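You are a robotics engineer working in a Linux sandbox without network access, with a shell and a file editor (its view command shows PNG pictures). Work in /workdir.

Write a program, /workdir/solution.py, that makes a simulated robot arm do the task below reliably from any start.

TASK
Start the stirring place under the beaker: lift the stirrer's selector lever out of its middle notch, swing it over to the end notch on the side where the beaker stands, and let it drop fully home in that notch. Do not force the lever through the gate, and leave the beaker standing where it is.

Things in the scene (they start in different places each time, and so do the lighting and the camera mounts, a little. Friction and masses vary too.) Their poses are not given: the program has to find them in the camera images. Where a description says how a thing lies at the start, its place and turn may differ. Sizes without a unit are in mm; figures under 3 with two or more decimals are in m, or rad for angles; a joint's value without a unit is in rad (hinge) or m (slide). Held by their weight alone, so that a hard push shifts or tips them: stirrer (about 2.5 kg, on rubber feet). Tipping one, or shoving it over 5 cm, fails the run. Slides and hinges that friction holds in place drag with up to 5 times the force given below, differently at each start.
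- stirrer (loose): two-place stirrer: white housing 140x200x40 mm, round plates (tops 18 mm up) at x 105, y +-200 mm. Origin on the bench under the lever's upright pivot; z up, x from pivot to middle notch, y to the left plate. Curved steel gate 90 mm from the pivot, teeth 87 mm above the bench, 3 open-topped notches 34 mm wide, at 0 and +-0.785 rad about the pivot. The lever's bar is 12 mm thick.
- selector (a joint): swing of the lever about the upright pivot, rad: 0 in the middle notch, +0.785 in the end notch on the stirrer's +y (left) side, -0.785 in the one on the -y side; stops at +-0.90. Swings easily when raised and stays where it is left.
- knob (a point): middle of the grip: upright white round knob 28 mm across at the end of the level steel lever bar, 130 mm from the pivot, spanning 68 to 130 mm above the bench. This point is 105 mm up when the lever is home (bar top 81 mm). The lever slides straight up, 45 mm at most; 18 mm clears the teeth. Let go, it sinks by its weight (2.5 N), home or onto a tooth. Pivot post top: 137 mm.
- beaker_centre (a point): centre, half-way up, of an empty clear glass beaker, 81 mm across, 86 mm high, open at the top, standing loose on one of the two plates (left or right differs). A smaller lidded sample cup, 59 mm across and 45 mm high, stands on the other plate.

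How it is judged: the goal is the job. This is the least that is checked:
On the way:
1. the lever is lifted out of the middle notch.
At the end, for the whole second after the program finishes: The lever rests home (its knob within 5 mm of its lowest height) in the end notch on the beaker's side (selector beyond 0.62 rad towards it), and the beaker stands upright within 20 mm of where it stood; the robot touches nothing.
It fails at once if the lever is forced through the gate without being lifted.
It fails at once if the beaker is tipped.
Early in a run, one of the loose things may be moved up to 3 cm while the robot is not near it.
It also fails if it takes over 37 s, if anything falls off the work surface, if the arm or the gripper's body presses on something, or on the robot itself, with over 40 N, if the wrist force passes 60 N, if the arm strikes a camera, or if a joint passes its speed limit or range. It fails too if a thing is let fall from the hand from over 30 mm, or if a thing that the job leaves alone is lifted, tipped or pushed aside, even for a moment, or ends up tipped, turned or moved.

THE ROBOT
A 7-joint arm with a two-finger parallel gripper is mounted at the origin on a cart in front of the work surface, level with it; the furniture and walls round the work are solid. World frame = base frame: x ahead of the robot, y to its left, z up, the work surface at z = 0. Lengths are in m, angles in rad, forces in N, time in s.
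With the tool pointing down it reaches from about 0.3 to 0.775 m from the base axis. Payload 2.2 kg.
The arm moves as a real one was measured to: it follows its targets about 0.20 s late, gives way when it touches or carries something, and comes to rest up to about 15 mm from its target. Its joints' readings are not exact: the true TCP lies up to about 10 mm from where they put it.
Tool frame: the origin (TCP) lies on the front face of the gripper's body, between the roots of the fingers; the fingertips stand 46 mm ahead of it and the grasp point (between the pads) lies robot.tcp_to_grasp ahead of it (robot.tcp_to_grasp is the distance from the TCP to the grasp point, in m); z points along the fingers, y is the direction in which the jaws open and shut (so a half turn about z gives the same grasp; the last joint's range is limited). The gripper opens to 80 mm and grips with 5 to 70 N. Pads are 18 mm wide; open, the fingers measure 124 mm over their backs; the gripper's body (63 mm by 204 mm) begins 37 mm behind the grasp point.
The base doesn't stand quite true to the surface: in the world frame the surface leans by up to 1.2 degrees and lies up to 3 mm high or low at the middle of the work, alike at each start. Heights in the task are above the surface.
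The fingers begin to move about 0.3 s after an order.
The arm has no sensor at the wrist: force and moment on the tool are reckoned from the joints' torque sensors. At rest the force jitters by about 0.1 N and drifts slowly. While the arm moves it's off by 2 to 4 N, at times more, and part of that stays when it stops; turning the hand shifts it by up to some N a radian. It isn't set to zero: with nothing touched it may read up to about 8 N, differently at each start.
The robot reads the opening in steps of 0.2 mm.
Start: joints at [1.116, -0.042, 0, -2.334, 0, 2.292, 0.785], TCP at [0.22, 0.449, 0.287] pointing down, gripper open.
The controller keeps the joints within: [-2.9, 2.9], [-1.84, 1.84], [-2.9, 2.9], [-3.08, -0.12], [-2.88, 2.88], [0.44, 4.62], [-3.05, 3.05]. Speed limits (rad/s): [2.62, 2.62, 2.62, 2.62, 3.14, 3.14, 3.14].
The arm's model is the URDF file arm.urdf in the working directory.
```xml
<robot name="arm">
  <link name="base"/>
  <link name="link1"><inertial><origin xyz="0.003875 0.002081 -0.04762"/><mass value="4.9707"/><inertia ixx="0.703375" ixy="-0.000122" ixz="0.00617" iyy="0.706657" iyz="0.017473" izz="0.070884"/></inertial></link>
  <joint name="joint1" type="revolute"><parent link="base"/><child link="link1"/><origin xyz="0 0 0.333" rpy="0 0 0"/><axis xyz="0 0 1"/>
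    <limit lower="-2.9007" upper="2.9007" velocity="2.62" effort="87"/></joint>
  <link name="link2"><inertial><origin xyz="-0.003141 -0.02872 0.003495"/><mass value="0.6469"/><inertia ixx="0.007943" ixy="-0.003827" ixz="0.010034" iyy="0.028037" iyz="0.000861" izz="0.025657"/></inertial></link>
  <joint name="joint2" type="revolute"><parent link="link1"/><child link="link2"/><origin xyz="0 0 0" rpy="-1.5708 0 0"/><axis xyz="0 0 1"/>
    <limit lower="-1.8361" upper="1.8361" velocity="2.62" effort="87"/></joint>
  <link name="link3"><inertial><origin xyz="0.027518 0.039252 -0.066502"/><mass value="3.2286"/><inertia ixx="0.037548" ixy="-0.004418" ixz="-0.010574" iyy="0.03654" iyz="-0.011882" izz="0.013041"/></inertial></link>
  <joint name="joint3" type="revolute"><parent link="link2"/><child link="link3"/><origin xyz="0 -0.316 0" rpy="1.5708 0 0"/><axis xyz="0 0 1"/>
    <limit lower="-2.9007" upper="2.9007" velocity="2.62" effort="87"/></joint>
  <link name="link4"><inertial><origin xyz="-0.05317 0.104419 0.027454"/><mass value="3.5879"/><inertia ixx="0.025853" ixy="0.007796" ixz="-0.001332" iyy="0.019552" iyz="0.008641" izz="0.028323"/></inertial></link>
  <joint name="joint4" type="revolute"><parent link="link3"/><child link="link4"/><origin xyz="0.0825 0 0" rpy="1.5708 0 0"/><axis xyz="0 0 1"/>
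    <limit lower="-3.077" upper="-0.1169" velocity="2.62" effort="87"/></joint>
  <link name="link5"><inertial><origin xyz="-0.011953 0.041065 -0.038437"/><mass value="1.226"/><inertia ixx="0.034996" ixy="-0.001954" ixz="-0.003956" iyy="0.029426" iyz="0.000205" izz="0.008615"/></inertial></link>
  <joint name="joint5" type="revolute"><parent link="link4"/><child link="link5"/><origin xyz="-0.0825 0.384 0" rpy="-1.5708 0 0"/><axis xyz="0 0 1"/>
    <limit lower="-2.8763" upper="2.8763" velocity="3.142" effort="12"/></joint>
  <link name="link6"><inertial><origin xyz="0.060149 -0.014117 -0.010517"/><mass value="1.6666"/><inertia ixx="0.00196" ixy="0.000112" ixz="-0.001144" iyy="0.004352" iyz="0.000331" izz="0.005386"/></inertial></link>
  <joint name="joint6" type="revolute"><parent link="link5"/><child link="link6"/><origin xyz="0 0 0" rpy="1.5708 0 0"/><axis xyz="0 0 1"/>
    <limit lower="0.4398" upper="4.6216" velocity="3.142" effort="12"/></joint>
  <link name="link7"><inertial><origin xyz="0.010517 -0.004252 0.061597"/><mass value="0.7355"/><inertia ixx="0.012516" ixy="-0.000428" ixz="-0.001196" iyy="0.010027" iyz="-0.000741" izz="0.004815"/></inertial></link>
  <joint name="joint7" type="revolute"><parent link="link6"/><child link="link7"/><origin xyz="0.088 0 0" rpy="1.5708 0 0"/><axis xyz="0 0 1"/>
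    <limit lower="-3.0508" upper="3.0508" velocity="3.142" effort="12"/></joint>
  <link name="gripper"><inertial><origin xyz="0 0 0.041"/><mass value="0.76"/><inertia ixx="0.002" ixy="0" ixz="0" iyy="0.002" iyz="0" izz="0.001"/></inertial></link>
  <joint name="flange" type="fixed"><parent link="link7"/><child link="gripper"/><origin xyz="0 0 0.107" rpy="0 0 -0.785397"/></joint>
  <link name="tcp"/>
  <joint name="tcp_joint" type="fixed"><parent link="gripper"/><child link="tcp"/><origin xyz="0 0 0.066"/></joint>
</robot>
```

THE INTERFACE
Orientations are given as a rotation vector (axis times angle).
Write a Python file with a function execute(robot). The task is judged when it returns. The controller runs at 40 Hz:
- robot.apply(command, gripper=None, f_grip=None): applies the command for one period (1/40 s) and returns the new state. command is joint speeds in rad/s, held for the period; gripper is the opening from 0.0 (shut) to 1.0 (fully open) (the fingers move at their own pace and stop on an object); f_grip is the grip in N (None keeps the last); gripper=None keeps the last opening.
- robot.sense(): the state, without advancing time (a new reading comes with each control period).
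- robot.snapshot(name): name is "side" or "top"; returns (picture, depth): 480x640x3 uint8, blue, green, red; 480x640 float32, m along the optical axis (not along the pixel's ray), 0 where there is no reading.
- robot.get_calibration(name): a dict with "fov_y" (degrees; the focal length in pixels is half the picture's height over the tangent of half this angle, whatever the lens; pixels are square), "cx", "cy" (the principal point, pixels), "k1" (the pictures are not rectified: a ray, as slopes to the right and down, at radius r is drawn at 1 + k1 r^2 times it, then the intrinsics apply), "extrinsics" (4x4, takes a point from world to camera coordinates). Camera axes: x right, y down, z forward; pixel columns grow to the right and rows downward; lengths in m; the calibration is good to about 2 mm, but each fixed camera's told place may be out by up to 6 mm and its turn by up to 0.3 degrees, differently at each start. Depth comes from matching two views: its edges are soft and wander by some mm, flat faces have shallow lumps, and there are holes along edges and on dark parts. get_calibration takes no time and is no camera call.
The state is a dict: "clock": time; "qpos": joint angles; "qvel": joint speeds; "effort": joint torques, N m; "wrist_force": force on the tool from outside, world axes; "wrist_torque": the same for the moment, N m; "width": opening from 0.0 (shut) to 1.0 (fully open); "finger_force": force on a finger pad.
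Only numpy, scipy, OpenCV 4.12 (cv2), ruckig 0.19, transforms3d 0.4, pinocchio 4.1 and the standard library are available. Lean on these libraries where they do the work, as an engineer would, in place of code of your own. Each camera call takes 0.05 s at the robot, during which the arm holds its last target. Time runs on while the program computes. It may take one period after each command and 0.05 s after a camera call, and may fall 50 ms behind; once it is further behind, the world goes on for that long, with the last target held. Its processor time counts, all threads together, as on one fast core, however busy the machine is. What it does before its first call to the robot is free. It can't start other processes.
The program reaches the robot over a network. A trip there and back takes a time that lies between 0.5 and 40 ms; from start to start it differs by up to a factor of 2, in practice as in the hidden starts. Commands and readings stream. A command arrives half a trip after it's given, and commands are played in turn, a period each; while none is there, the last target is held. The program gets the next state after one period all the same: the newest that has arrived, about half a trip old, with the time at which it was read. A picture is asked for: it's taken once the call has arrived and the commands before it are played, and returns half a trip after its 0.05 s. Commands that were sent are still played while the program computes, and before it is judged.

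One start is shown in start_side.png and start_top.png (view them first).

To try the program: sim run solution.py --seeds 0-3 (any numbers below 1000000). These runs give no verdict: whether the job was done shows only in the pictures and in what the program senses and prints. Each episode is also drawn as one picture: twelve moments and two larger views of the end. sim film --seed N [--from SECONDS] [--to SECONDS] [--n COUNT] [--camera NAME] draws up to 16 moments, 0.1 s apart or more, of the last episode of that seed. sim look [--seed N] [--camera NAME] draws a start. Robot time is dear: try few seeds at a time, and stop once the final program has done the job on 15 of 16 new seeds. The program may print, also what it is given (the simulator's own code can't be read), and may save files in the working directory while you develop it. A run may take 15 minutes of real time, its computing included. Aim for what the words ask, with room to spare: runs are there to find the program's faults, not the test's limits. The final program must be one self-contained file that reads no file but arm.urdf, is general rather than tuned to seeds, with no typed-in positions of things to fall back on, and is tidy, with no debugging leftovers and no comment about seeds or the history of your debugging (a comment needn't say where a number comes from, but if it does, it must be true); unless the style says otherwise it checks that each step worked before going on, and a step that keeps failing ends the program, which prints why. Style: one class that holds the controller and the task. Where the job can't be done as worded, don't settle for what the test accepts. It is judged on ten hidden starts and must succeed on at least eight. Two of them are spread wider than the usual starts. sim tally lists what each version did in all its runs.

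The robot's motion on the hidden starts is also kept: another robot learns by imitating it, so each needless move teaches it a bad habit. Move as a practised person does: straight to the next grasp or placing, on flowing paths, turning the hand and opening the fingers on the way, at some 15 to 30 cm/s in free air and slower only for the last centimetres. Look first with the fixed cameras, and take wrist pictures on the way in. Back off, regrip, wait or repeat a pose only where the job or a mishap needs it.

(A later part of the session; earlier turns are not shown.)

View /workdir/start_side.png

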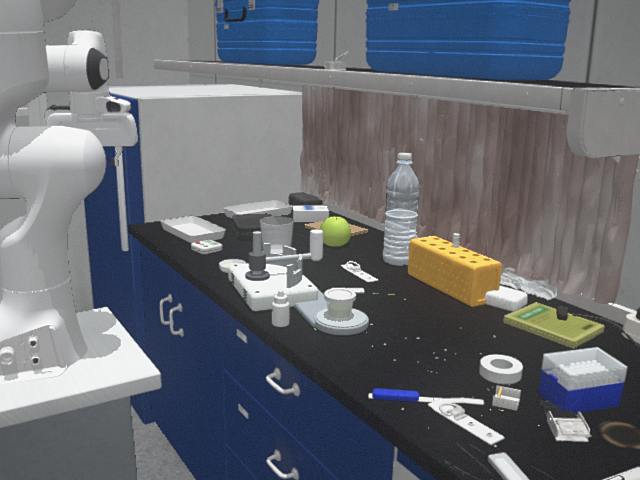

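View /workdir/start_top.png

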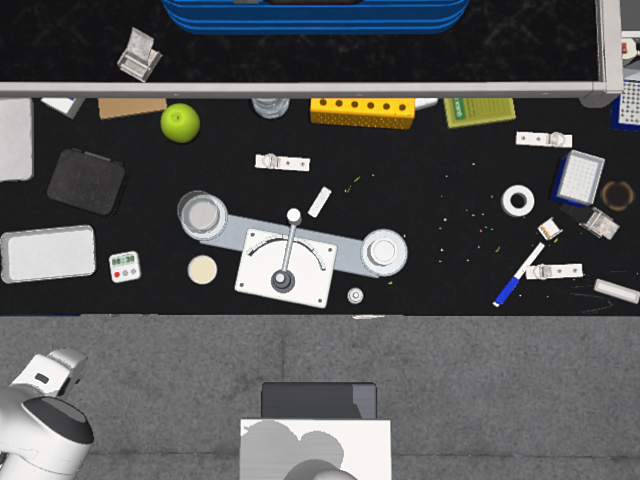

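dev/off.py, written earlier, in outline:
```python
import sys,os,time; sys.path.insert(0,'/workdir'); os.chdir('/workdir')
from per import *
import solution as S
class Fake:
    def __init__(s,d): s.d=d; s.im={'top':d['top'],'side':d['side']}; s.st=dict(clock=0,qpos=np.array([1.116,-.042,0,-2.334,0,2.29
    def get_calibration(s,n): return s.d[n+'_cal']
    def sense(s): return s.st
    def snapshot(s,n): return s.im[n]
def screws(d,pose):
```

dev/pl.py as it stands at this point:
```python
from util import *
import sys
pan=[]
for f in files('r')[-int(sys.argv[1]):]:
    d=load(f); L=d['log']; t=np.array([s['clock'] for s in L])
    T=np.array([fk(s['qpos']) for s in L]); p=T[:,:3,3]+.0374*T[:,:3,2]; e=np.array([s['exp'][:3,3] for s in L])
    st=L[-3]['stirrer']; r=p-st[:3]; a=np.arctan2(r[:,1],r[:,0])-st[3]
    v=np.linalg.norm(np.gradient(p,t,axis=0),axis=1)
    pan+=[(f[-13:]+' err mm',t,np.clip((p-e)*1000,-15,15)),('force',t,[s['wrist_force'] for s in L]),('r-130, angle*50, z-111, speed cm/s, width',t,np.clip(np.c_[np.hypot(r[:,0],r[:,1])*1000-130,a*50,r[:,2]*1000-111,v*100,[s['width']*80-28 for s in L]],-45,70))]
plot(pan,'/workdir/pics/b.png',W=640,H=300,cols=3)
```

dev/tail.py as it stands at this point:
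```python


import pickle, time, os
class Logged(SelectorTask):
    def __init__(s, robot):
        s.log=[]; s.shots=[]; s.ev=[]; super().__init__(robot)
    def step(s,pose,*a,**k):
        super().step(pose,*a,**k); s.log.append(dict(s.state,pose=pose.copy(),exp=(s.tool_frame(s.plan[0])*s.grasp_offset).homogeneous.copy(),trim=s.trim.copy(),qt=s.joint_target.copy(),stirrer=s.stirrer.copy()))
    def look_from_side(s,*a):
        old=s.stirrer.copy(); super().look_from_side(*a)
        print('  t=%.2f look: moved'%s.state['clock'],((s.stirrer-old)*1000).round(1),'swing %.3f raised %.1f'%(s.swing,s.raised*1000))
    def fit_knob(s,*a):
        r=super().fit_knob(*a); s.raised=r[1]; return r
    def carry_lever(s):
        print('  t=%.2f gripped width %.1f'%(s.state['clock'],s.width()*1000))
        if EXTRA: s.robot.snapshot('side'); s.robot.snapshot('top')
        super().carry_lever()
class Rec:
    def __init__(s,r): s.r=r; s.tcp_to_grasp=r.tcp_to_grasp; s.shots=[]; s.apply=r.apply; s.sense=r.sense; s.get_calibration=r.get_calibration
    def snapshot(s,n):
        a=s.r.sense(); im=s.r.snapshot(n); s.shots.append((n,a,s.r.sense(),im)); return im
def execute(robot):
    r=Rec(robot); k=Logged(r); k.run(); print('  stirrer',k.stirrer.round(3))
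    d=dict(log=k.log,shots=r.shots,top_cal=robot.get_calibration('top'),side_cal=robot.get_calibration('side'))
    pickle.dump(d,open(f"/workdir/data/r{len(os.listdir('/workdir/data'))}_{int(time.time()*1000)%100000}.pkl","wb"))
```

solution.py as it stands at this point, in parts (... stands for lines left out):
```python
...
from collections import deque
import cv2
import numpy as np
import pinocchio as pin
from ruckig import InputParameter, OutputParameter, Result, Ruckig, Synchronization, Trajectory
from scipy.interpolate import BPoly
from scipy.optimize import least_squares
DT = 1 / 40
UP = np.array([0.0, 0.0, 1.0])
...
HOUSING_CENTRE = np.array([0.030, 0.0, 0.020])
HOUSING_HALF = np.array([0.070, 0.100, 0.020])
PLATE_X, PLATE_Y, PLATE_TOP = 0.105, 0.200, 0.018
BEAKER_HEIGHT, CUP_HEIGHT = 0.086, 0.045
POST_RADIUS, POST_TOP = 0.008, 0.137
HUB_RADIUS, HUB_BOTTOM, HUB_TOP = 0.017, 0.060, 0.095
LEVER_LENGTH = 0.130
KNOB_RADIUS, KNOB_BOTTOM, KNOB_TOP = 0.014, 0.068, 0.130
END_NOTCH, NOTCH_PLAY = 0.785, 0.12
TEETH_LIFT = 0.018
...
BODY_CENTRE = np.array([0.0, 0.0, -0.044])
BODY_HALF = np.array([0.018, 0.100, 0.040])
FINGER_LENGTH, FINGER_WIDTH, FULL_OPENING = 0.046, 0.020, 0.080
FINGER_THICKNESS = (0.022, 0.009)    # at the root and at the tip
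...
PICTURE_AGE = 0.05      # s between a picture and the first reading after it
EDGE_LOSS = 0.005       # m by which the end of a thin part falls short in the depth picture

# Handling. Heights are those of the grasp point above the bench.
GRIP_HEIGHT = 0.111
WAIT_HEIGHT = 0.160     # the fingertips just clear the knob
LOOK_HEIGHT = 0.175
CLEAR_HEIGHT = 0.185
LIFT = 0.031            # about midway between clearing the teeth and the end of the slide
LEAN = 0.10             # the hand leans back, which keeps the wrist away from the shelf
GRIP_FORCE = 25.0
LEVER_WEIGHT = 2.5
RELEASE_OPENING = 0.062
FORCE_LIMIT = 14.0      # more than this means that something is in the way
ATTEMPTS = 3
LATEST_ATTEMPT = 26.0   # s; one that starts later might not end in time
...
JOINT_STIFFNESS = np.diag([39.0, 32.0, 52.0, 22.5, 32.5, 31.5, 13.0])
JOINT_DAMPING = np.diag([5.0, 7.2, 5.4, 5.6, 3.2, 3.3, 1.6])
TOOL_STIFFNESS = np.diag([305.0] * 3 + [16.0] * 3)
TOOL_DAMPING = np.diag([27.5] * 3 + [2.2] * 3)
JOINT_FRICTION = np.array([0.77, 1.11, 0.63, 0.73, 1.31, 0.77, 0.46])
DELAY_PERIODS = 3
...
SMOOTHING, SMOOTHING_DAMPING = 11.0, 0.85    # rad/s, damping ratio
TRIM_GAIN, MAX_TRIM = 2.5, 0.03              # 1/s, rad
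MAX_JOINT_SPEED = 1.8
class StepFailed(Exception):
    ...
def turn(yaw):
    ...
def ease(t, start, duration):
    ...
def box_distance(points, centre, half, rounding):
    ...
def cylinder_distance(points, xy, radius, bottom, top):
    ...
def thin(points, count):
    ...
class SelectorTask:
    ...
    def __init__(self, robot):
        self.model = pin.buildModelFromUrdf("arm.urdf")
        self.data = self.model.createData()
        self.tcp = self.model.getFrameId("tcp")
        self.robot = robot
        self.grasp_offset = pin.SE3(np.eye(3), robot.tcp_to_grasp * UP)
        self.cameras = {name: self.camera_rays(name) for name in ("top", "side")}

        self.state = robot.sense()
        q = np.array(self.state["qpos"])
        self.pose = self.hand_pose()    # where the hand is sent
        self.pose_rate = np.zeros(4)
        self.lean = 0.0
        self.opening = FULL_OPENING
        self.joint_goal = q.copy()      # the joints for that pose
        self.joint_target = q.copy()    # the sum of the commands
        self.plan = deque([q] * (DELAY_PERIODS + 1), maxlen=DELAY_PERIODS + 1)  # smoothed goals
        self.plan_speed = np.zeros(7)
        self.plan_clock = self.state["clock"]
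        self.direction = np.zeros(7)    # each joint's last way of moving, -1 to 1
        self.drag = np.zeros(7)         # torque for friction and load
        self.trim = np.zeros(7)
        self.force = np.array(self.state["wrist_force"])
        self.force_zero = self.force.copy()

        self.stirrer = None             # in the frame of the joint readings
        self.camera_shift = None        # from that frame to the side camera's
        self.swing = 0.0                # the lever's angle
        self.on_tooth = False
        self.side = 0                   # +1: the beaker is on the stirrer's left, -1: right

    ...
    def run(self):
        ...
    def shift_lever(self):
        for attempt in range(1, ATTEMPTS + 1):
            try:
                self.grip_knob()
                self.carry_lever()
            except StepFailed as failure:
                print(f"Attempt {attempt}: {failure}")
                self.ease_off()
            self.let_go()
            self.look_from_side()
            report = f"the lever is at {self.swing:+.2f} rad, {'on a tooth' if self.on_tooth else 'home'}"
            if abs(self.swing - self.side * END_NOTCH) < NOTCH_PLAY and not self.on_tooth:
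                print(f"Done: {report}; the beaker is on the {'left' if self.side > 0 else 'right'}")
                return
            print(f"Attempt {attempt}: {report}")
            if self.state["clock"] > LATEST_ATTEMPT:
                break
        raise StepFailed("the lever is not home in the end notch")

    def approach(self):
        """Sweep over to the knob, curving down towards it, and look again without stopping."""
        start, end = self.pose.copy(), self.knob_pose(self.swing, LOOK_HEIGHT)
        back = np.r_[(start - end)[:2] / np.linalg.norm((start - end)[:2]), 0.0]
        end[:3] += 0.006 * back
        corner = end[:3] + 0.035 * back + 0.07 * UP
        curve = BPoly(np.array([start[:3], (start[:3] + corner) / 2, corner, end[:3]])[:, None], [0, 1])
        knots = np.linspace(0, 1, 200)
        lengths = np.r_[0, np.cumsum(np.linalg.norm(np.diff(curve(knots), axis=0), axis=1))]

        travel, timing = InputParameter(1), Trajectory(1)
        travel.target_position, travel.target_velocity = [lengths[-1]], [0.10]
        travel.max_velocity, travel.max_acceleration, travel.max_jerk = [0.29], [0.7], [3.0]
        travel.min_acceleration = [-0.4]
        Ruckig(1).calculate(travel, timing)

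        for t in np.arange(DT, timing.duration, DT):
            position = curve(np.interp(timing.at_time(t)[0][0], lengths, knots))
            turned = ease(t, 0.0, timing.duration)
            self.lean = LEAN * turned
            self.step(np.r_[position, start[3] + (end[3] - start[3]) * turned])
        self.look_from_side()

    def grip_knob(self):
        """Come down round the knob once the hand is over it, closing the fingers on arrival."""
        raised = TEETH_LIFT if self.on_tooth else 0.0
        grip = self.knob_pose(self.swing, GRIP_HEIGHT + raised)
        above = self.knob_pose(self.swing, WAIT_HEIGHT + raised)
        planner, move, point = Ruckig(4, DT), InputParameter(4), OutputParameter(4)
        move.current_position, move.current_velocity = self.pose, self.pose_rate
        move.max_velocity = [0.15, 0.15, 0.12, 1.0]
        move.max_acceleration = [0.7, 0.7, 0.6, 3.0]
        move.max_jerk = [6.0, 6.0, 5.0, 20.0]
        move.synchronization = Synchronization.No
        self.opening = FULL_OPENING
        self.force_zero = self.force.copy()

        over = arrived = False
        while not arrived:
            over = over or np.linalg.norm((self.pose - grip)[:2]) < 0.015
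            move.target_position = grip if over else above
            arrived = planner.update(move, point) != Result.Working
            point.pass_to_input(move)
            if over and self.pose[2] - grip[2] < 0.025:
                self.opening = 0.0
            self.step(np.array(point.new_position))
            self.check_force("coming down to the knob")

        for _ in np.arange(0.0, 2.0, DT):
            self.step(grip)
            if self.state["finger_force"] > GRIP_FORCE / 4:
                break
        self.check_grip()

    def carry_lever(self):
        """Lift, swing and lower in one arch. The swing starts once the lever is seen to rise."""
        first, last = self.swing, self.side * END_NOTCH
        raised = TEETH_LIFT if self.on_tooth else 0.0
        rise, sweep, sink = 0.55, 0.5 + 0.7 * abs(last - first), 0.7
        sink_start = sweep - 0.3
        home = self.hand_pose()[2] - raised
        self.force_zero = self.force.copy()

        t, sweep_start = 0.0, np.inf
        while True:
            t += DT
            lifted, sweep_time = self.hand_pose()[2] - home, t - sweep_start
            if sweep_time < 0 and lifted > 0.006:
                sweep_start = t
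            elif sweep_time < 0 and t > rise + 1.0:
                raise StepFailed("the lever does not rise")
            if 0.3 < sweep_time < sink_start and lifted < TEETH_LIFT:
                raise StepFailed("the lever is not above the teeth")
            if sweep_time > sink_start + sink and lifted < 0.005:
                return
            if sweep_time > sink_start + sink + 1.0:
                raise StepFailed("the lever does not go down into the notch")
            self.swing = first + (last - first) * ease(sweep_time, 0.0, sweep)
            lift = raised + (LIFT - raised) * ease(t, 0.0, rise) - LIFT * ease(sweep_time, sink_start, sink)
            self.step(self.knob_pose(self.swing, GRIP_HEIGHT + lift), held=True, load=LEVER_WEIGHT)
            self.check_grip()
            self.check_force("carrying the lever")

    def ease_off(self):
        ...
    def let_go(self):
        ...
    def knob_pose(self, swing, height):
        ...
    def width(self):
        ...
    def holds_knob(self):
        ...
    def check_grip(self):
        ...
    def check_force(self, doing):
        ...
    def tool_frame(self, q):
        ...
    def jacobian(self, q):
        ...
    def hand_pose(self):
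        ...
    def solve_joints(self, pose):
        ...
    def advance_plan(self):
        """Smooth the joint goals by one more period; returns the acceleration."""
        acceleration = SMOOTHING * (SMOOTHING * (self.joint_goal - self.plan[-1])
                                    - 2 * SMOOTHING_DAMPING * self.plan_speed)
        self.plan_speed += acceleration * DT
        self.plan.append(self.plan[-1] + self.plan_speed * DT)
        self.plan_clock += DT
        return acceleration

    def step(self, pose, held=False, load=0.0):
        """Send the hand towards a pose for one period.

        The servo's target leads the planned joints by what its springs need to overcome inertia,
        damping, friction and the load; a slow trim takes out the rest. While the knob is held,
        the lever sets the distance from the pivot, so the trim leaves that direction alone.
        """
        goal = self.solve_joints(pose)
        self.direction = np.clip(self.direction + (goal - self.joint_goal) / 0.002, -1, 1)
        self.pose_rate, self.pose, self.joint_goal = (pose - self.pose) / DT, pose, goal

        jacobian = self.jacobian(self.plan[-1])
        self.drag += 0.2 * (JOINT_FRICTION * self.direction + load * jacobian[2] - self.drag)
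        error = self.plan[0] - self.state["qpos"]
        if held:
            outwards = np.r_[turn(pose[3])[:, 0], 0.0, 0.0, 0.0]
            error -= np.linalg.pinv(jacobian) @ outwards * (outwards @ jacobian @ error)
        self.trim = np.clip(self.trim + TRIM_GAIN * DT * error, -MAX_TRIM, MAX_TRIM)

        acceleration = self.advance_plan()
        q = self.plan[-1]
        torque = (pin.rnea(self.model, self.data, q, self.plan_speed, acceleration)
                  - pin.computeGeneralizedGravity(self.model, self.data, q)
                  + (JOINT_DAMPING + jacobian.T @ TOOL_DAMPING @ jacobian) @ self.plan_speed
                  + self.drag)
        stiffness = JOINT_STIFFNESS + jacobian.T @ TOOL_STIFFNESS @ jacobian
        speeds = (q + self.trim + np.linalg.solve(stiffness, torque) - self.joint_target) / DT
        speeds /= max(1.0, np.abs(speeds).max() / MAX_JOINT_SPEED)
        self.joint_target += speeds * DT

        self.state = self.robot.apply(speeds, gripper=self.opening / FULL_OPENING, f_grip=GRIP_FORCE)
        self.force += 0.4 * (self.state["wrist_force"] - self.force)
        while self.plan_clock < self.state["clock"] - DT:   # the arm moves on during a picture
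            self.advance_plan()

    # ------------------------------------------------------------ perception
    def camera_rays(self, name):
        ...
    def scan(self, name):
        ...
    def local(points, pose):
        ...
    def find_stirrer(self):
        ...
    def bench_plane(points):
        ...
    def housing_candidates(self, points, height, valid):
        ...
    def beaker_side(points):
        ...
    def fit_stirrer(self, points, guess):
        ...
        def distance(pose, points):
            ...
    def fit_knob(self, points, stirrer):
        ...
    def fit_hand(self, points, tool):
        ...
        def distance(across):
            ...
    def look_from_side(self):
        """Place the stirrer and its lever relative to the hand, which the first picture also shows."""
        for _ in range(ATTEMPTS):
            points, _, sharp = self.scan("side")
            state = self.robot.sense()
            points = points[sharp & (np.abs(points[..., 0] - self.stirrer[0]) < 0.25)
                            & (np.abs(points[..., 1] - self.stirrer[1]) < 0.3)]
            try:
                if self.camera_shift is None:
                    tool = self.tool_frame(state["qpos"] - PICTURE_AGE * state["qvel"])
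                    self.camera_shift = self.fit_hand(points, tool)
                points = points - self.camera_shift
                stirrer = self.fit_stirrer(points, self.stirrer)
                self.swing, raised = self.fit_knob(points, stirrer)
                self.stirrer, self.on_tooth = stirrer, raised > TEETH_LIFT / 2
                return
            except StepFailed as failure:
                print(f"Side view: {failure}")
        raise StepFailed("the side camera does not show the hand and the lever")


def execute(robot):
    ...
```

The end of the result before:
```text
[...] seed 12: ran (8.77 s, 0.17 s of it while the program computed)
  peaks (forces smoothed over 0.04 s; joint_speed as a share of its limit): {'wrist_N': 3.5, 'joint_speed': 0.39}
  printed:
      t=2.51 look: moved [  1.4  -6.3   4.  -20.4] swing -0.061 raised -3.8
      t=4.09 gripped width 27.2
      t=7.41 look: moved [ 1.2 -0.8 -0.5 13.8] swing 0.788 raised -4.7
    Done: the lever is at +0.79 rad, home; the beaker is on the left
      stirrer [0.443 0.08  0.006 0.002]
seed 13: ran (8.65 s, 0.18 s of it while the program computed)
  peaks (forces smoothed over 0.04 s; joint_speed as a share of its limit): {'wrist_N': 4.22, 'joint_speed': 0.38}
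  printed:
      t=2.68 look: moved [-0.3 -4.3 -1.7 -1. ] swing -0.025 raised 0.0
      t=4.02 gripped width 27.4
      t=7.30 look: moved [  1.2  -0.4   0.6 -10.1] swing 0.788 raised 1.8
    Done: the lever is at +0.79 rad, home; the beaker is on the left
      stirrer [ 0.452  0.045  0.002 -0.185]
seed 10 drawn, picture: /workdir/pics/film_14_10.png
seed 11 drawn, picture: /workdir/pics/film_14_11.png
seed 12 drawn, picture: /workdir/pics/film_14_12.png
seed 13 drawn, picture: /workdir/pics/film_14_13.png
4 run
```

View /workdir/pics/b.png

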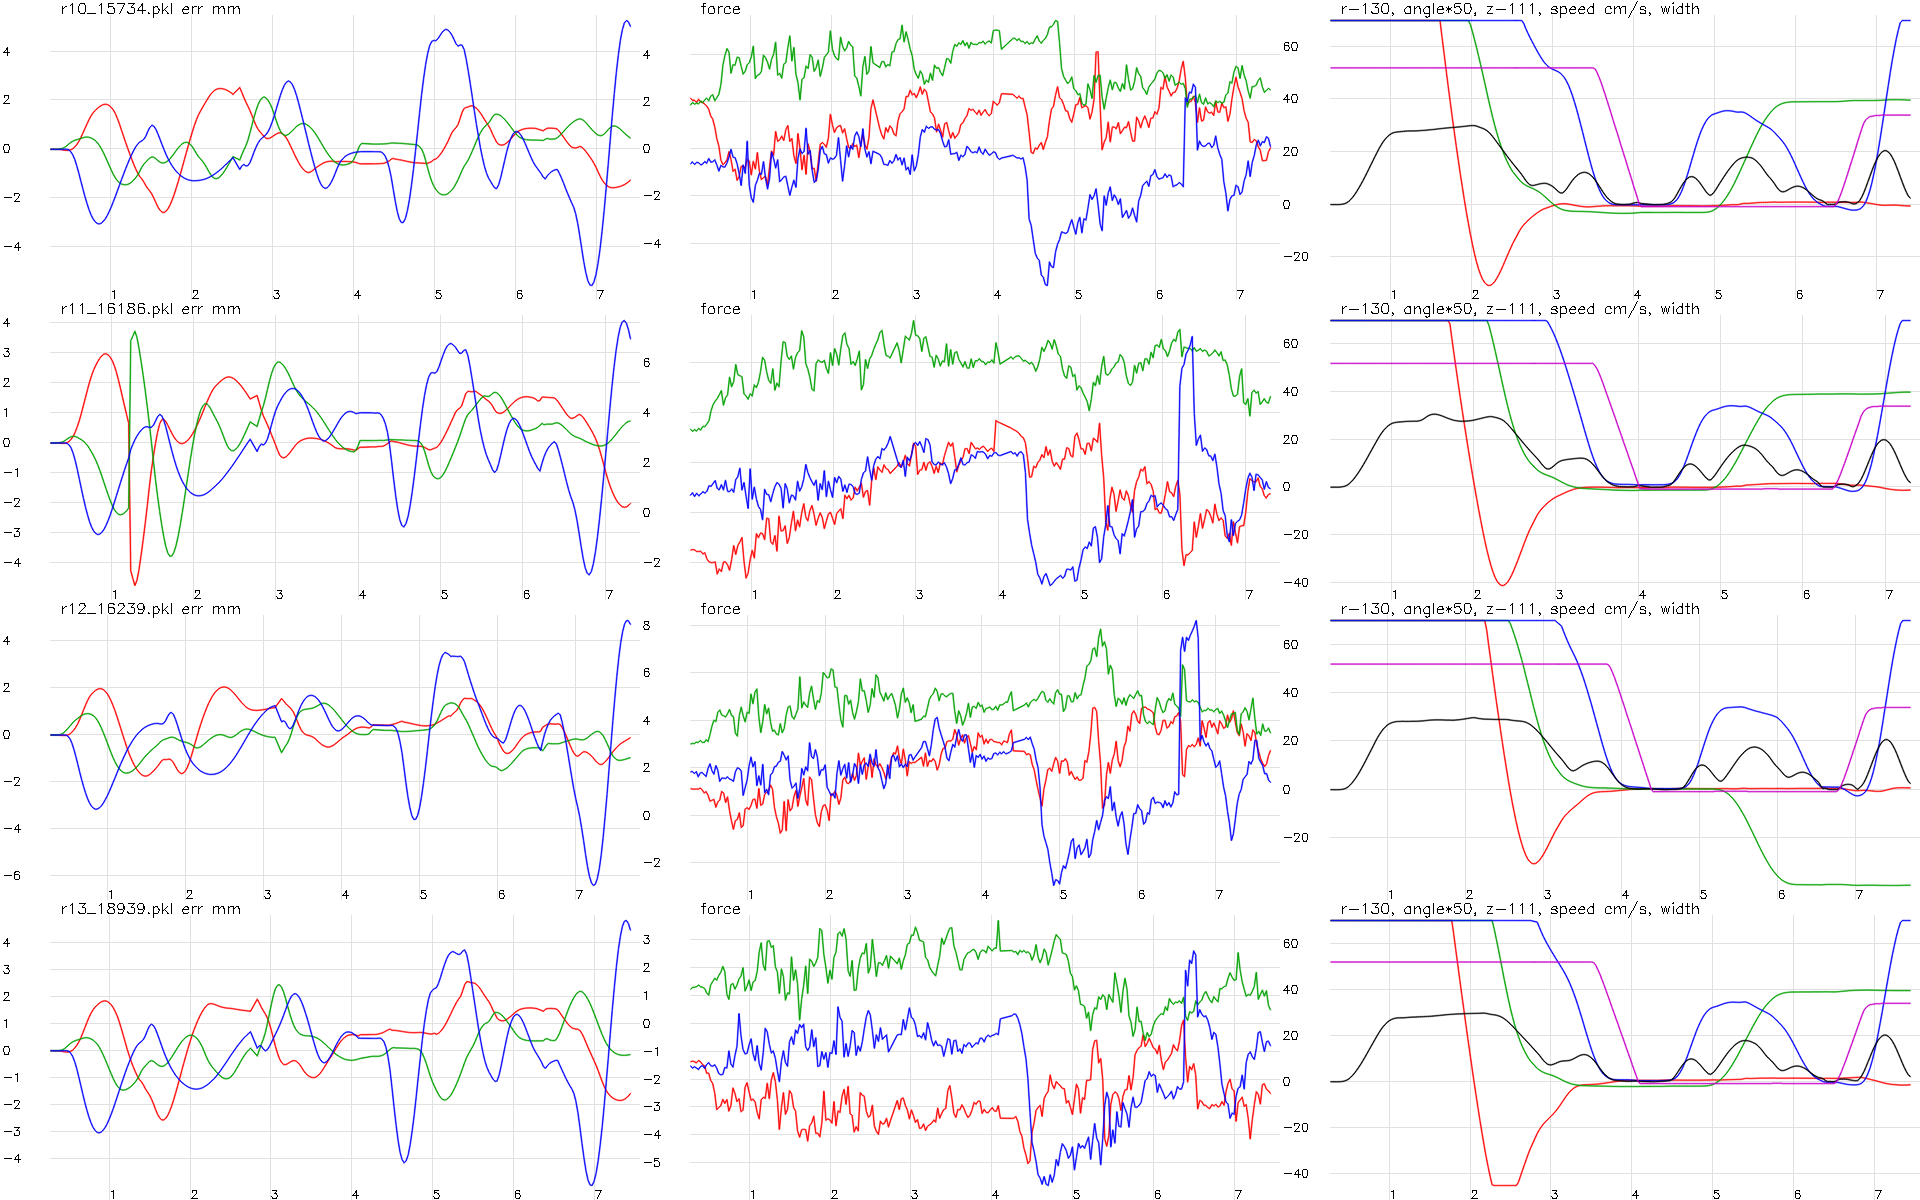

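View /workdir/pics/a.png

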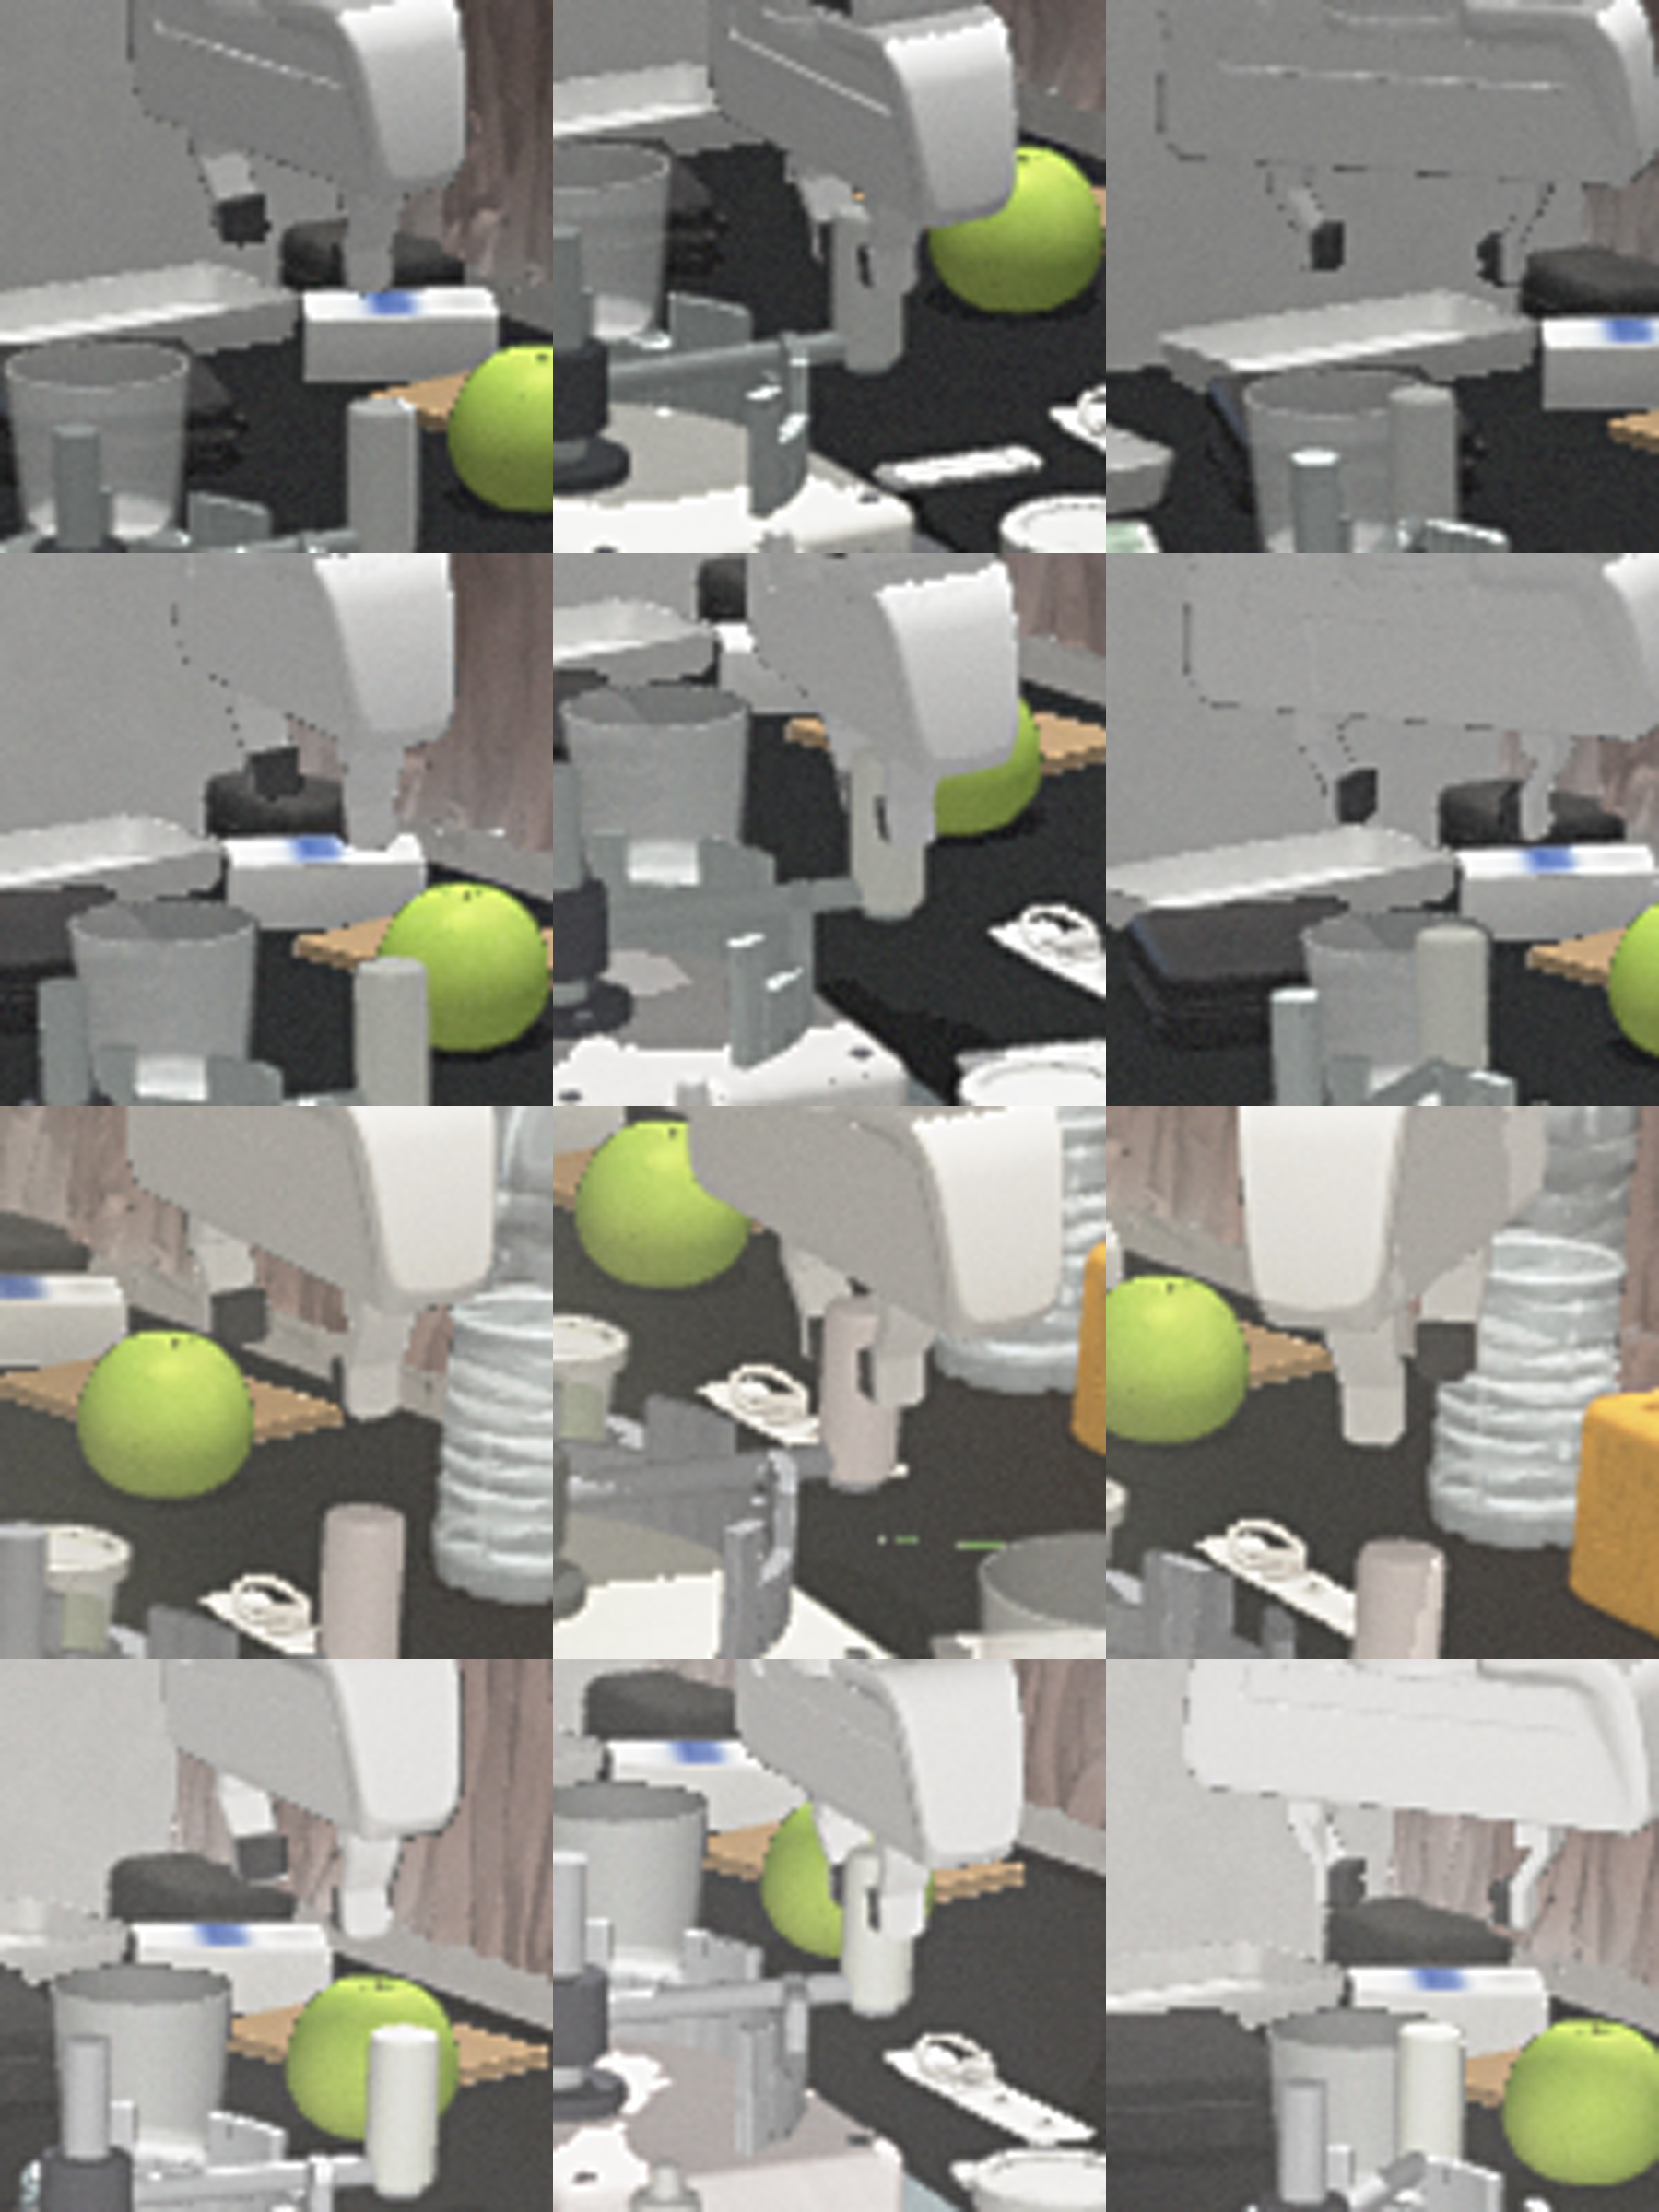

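```bash
cd /workdir; cat > dev/edit3.py <<'E'
s=open('solution.py').read()
def rep(a,b):
    global s
    assert a in s,a
    s=s.replace(a,b)
rep('''        self.plan_clock = self.state["clock"]\n''','')
rep('''        self.plan_clock += DT\n''','')
rep('''        self.state = self.robot.apply(''','''        before = self.state["clock"]
        self.state = self.robot.apply(''')
rep('''        while self.plan_clock < self.state["clock"] - DT:   # the arm moves on during a picture
            self.advance_plan()
''','''        periods = round((self.state["clock"] - before) / DT)
        if periods > 2:     # the arm has moved on while a picture was taken
            for _ in range(periods - 1):
                self.advance_plan()
''')
rep('self.pose[2] - grip[2] < 0.025','self.pose[2] - grip[2] < 0.040')
rep('lifted > 0.006','lifted > raised + 0.005')
rep('LIFT = 0.031 ','LIFT = 0.030 ')
rep('''            self.look_from_side()
            report''','''            self.on_tooth = self.look_from_side() > TEETH_LIFT / 2
            report''')
rep('''                self.stirrer, self.on_tooth = stirrer, raised > TEETH_LIFT / 2
                return
''','''                self.stirrer = stirrer
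                return raised
''')
rep('''which the first picture also shows."""''','''which the first picture also shows.

        Returns the lever's height above home.
        """''')
open('solution.py','w').write(s)
E
python dev/edit3.py
python - <<'E'
s=open('/workdir/dev/tail.py').read()
s=s.replace("super().look_from_side(*a)","r=super().look_from_side(*a)").replace("s.raised*1000))\n","s.raised*1000)); return r\n")
open('/workdir/dev/tail.py','w').write(s)
E
cat > dev/stress.py <<'E'
from off import *
rng=np.random.default_rng(0)
for f in files('c')+files('h')+files('r'):
    d=load(f)
    if 'top' not in d: d['top']=d['shots'][0][3]; d['side']=None; shot=d['shots'][1][2:4]
    elif 'shots' in d: shot=d['shots'][0][0],d['shots'][0][2]
    else: shot=None
    r=Fake(d); k=S.SelectorTask(r); k.find_stirrer(); st=k.stirrer.copy()
    P,v,_=k.scan('top'); p=k.local(P[v],st); sc=[]
    for side in(1,-1):
        h=p[np.hypot(p[:,0]-.105,p[:,1]-side*.2)<.075,2]-.018
        sc.append((int(((h>.059)&(h<.101)).sum()),int((abs(h-.045)<.008).sum())))
    out=f'{f[-13:]} side {k.side:+d} wall/lid {sc}'
    if shot:
        r.st=k.state=shot[0]; r.im['side']=shot[1]; k.look_from_side(); ref=k.stirrer.copy(); kn=k.knob_pose(k.swing,0); E=[]
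        for i in range(30):
            a=rng.uniform(0,6.28); k.stirrer=ref+[.042*np.cos(a),.042*np.sin(a),rng.uniform(-.012,.012),rng.uniform(-.15,.15)]
            try: k.look_from_side(); E.append(np.r_[k.stirrer-ref,np.linalg.norm((k.knob_pose(k.swing,0)-kn)[:2])])
            except S.StepFailed: E.append(np.full(5,9.))
        out+=f' worst {abs(np.array(E)).max(0)*1000}'
    print(out)
E
cd dev; OMP_NUM_THREADS=1 python stress.py; cd ..
cat > dev/fault.py <<'E'
class Faulty(Logged):
    n=0
    def approach(s):
        super().approach()
        if MODE=='miss': s.stirrer[:3]+=turn(s.stirrer[3])@[.032,0,0]
        if MODE=='tooth':
            k=s.knob_pose(s.swing,0); s.side*=0.6
    def let_go(s):
        s.side=int(np.sign(s.side)); super().let_go()
Logged=Faulty
E
for m in tooth:20 miss:21; do cat solution.py dev/tail.py dev/fault.py > dev/logged.py; echo "EXTRA=0; MODE='${m%:*}'" >> dev/logged.py; sim run dev/logged.py --seeds ${m#*:}; done; python dev/pl.py 2
```

View /workdir/pics/b.png

```text
/c0_37121.pkl side -1 wall/lid [(0, 488), (103, 212)]
/c1_37141.pkl side -1 wall/lid [(0, 477), (159, 236)]
/c2_37188.pkl side -1 wall/lid [(0, 355), (168, 264)]
/c3_37202.pkl side -1 wall/lid [(0, 451), (163, 208)]
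/h4_94856.pkl side +1 wall/lid [(97, 276), (0, 424)] worst [0.8 0.7 0.1 8.6 0.8]
/h5_94994.pkl side -1 wall/lid [(0, 453), (123, 270)] worst [0.8 0.3 0.1 6.7 0.8]
/h6_95684.pkl side -1 wall/lid [(0, 341), (162, 261)] worst [0.3 0.6 0.1 5.1 0.3]
/h7_95991.pkl side +1 wall/lid [(82, 202), (0, 529)] worst [0.5 0.2 0.1 3.9 0.5]
a/r8_8840.pkl side -1 wall/lid [(0, 451), (169, 242)] worst [0.7 0.6 0.2 5.6 0.7]
a/r9_9578.pkl side +1 wall/lid [(198, 258), (0, 498)] worst [0.7 0.9 0.2 6.1 0.8]
r10_15734.pkl side +1 wall/lid [(141, 234), (0, 477)] worst [ 0.4  0.5  0.1 14.4  0.5]
r11_16186.pkl side +1 wall/lid [(133, 251), (0, 521)] worst [0.4 1.1 0.1 7.7 0.3]
r12_16239.pkl side -1 wall/lid [(0, 443), (182, 241)] worst [0.4 0.3 0.1 3.7 0.5]
r13_18939.pkl side +1 wall/lid [(148, 232), (0, 495)] worst [ 0.6  0.7  0.1 16.   0.5]
seed 20: ran (12.82 s, 0.11 s of it while the program computed)
  peaks (forces smoothed over 0.04 s; joint_speed as a share of its limit): {'wrist_N': 15.22, 'joint_speed': 0.27}
  printed:
      t=2.64 look: moved [5.  2.1 0.9 8.7] swing -0.024 raised -1.6
      t=3.85 gripped width 27.2
    Attempt 1: met 14 N while carrying the lever
      t=7.28 look: moved [ -0.9  -0.    0.5 -21.4] swing 0.456 raised 17.2
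    Attempt 1: the lever is at +0.46 rad, on a tooth
      t=8.54 gripped width 27.2
      t=11.47 look: moved [ 1.6 -0.6  0.1 13.7] swing 0.753 raised -1.0
    Done: the lever is at +0.75 rad, home; the beaker is on the left
      stirrer [0.474 0.023 0.007 0.082]
seed 20 drawn, picture: /workdir/pics/film_15_20.png
1 run
seed 21: ran (13.37 s, 0.21 s of it while the program computed)
  peaks (forces smoothed over 0.04 s; joint_speed as a share of its limit): {'wrist_N': 5.98, 'joint_speed': 0.37}
  printed:
      t=2.81 look: moved [ -4.4  -6.   -0.6 -10.9] swing -0.029 raised -2.5
    Attempt 1: no grip on the knob (fingers 0 mm apart)
      t=7.47 look: moved [-30.9   2.2   0.3   5.1] swing -0.028 raised -0.9
    Attempt 1: the lever is at -0.03 rad, home
      t=8.87 gripped width 27.4
      t=11.97 look: moved [ -0.9  -0.5   0.  -16.8] swing -0.765 raised 1.0
    Done: the lever is at -0.76 rad, home; the beaker is on the right
      stirrer [ 0.43  -0.04   0.005 -0.075]
seed 21 drawn, picture: /workdir/pics/film_16_21.png
1 run
```

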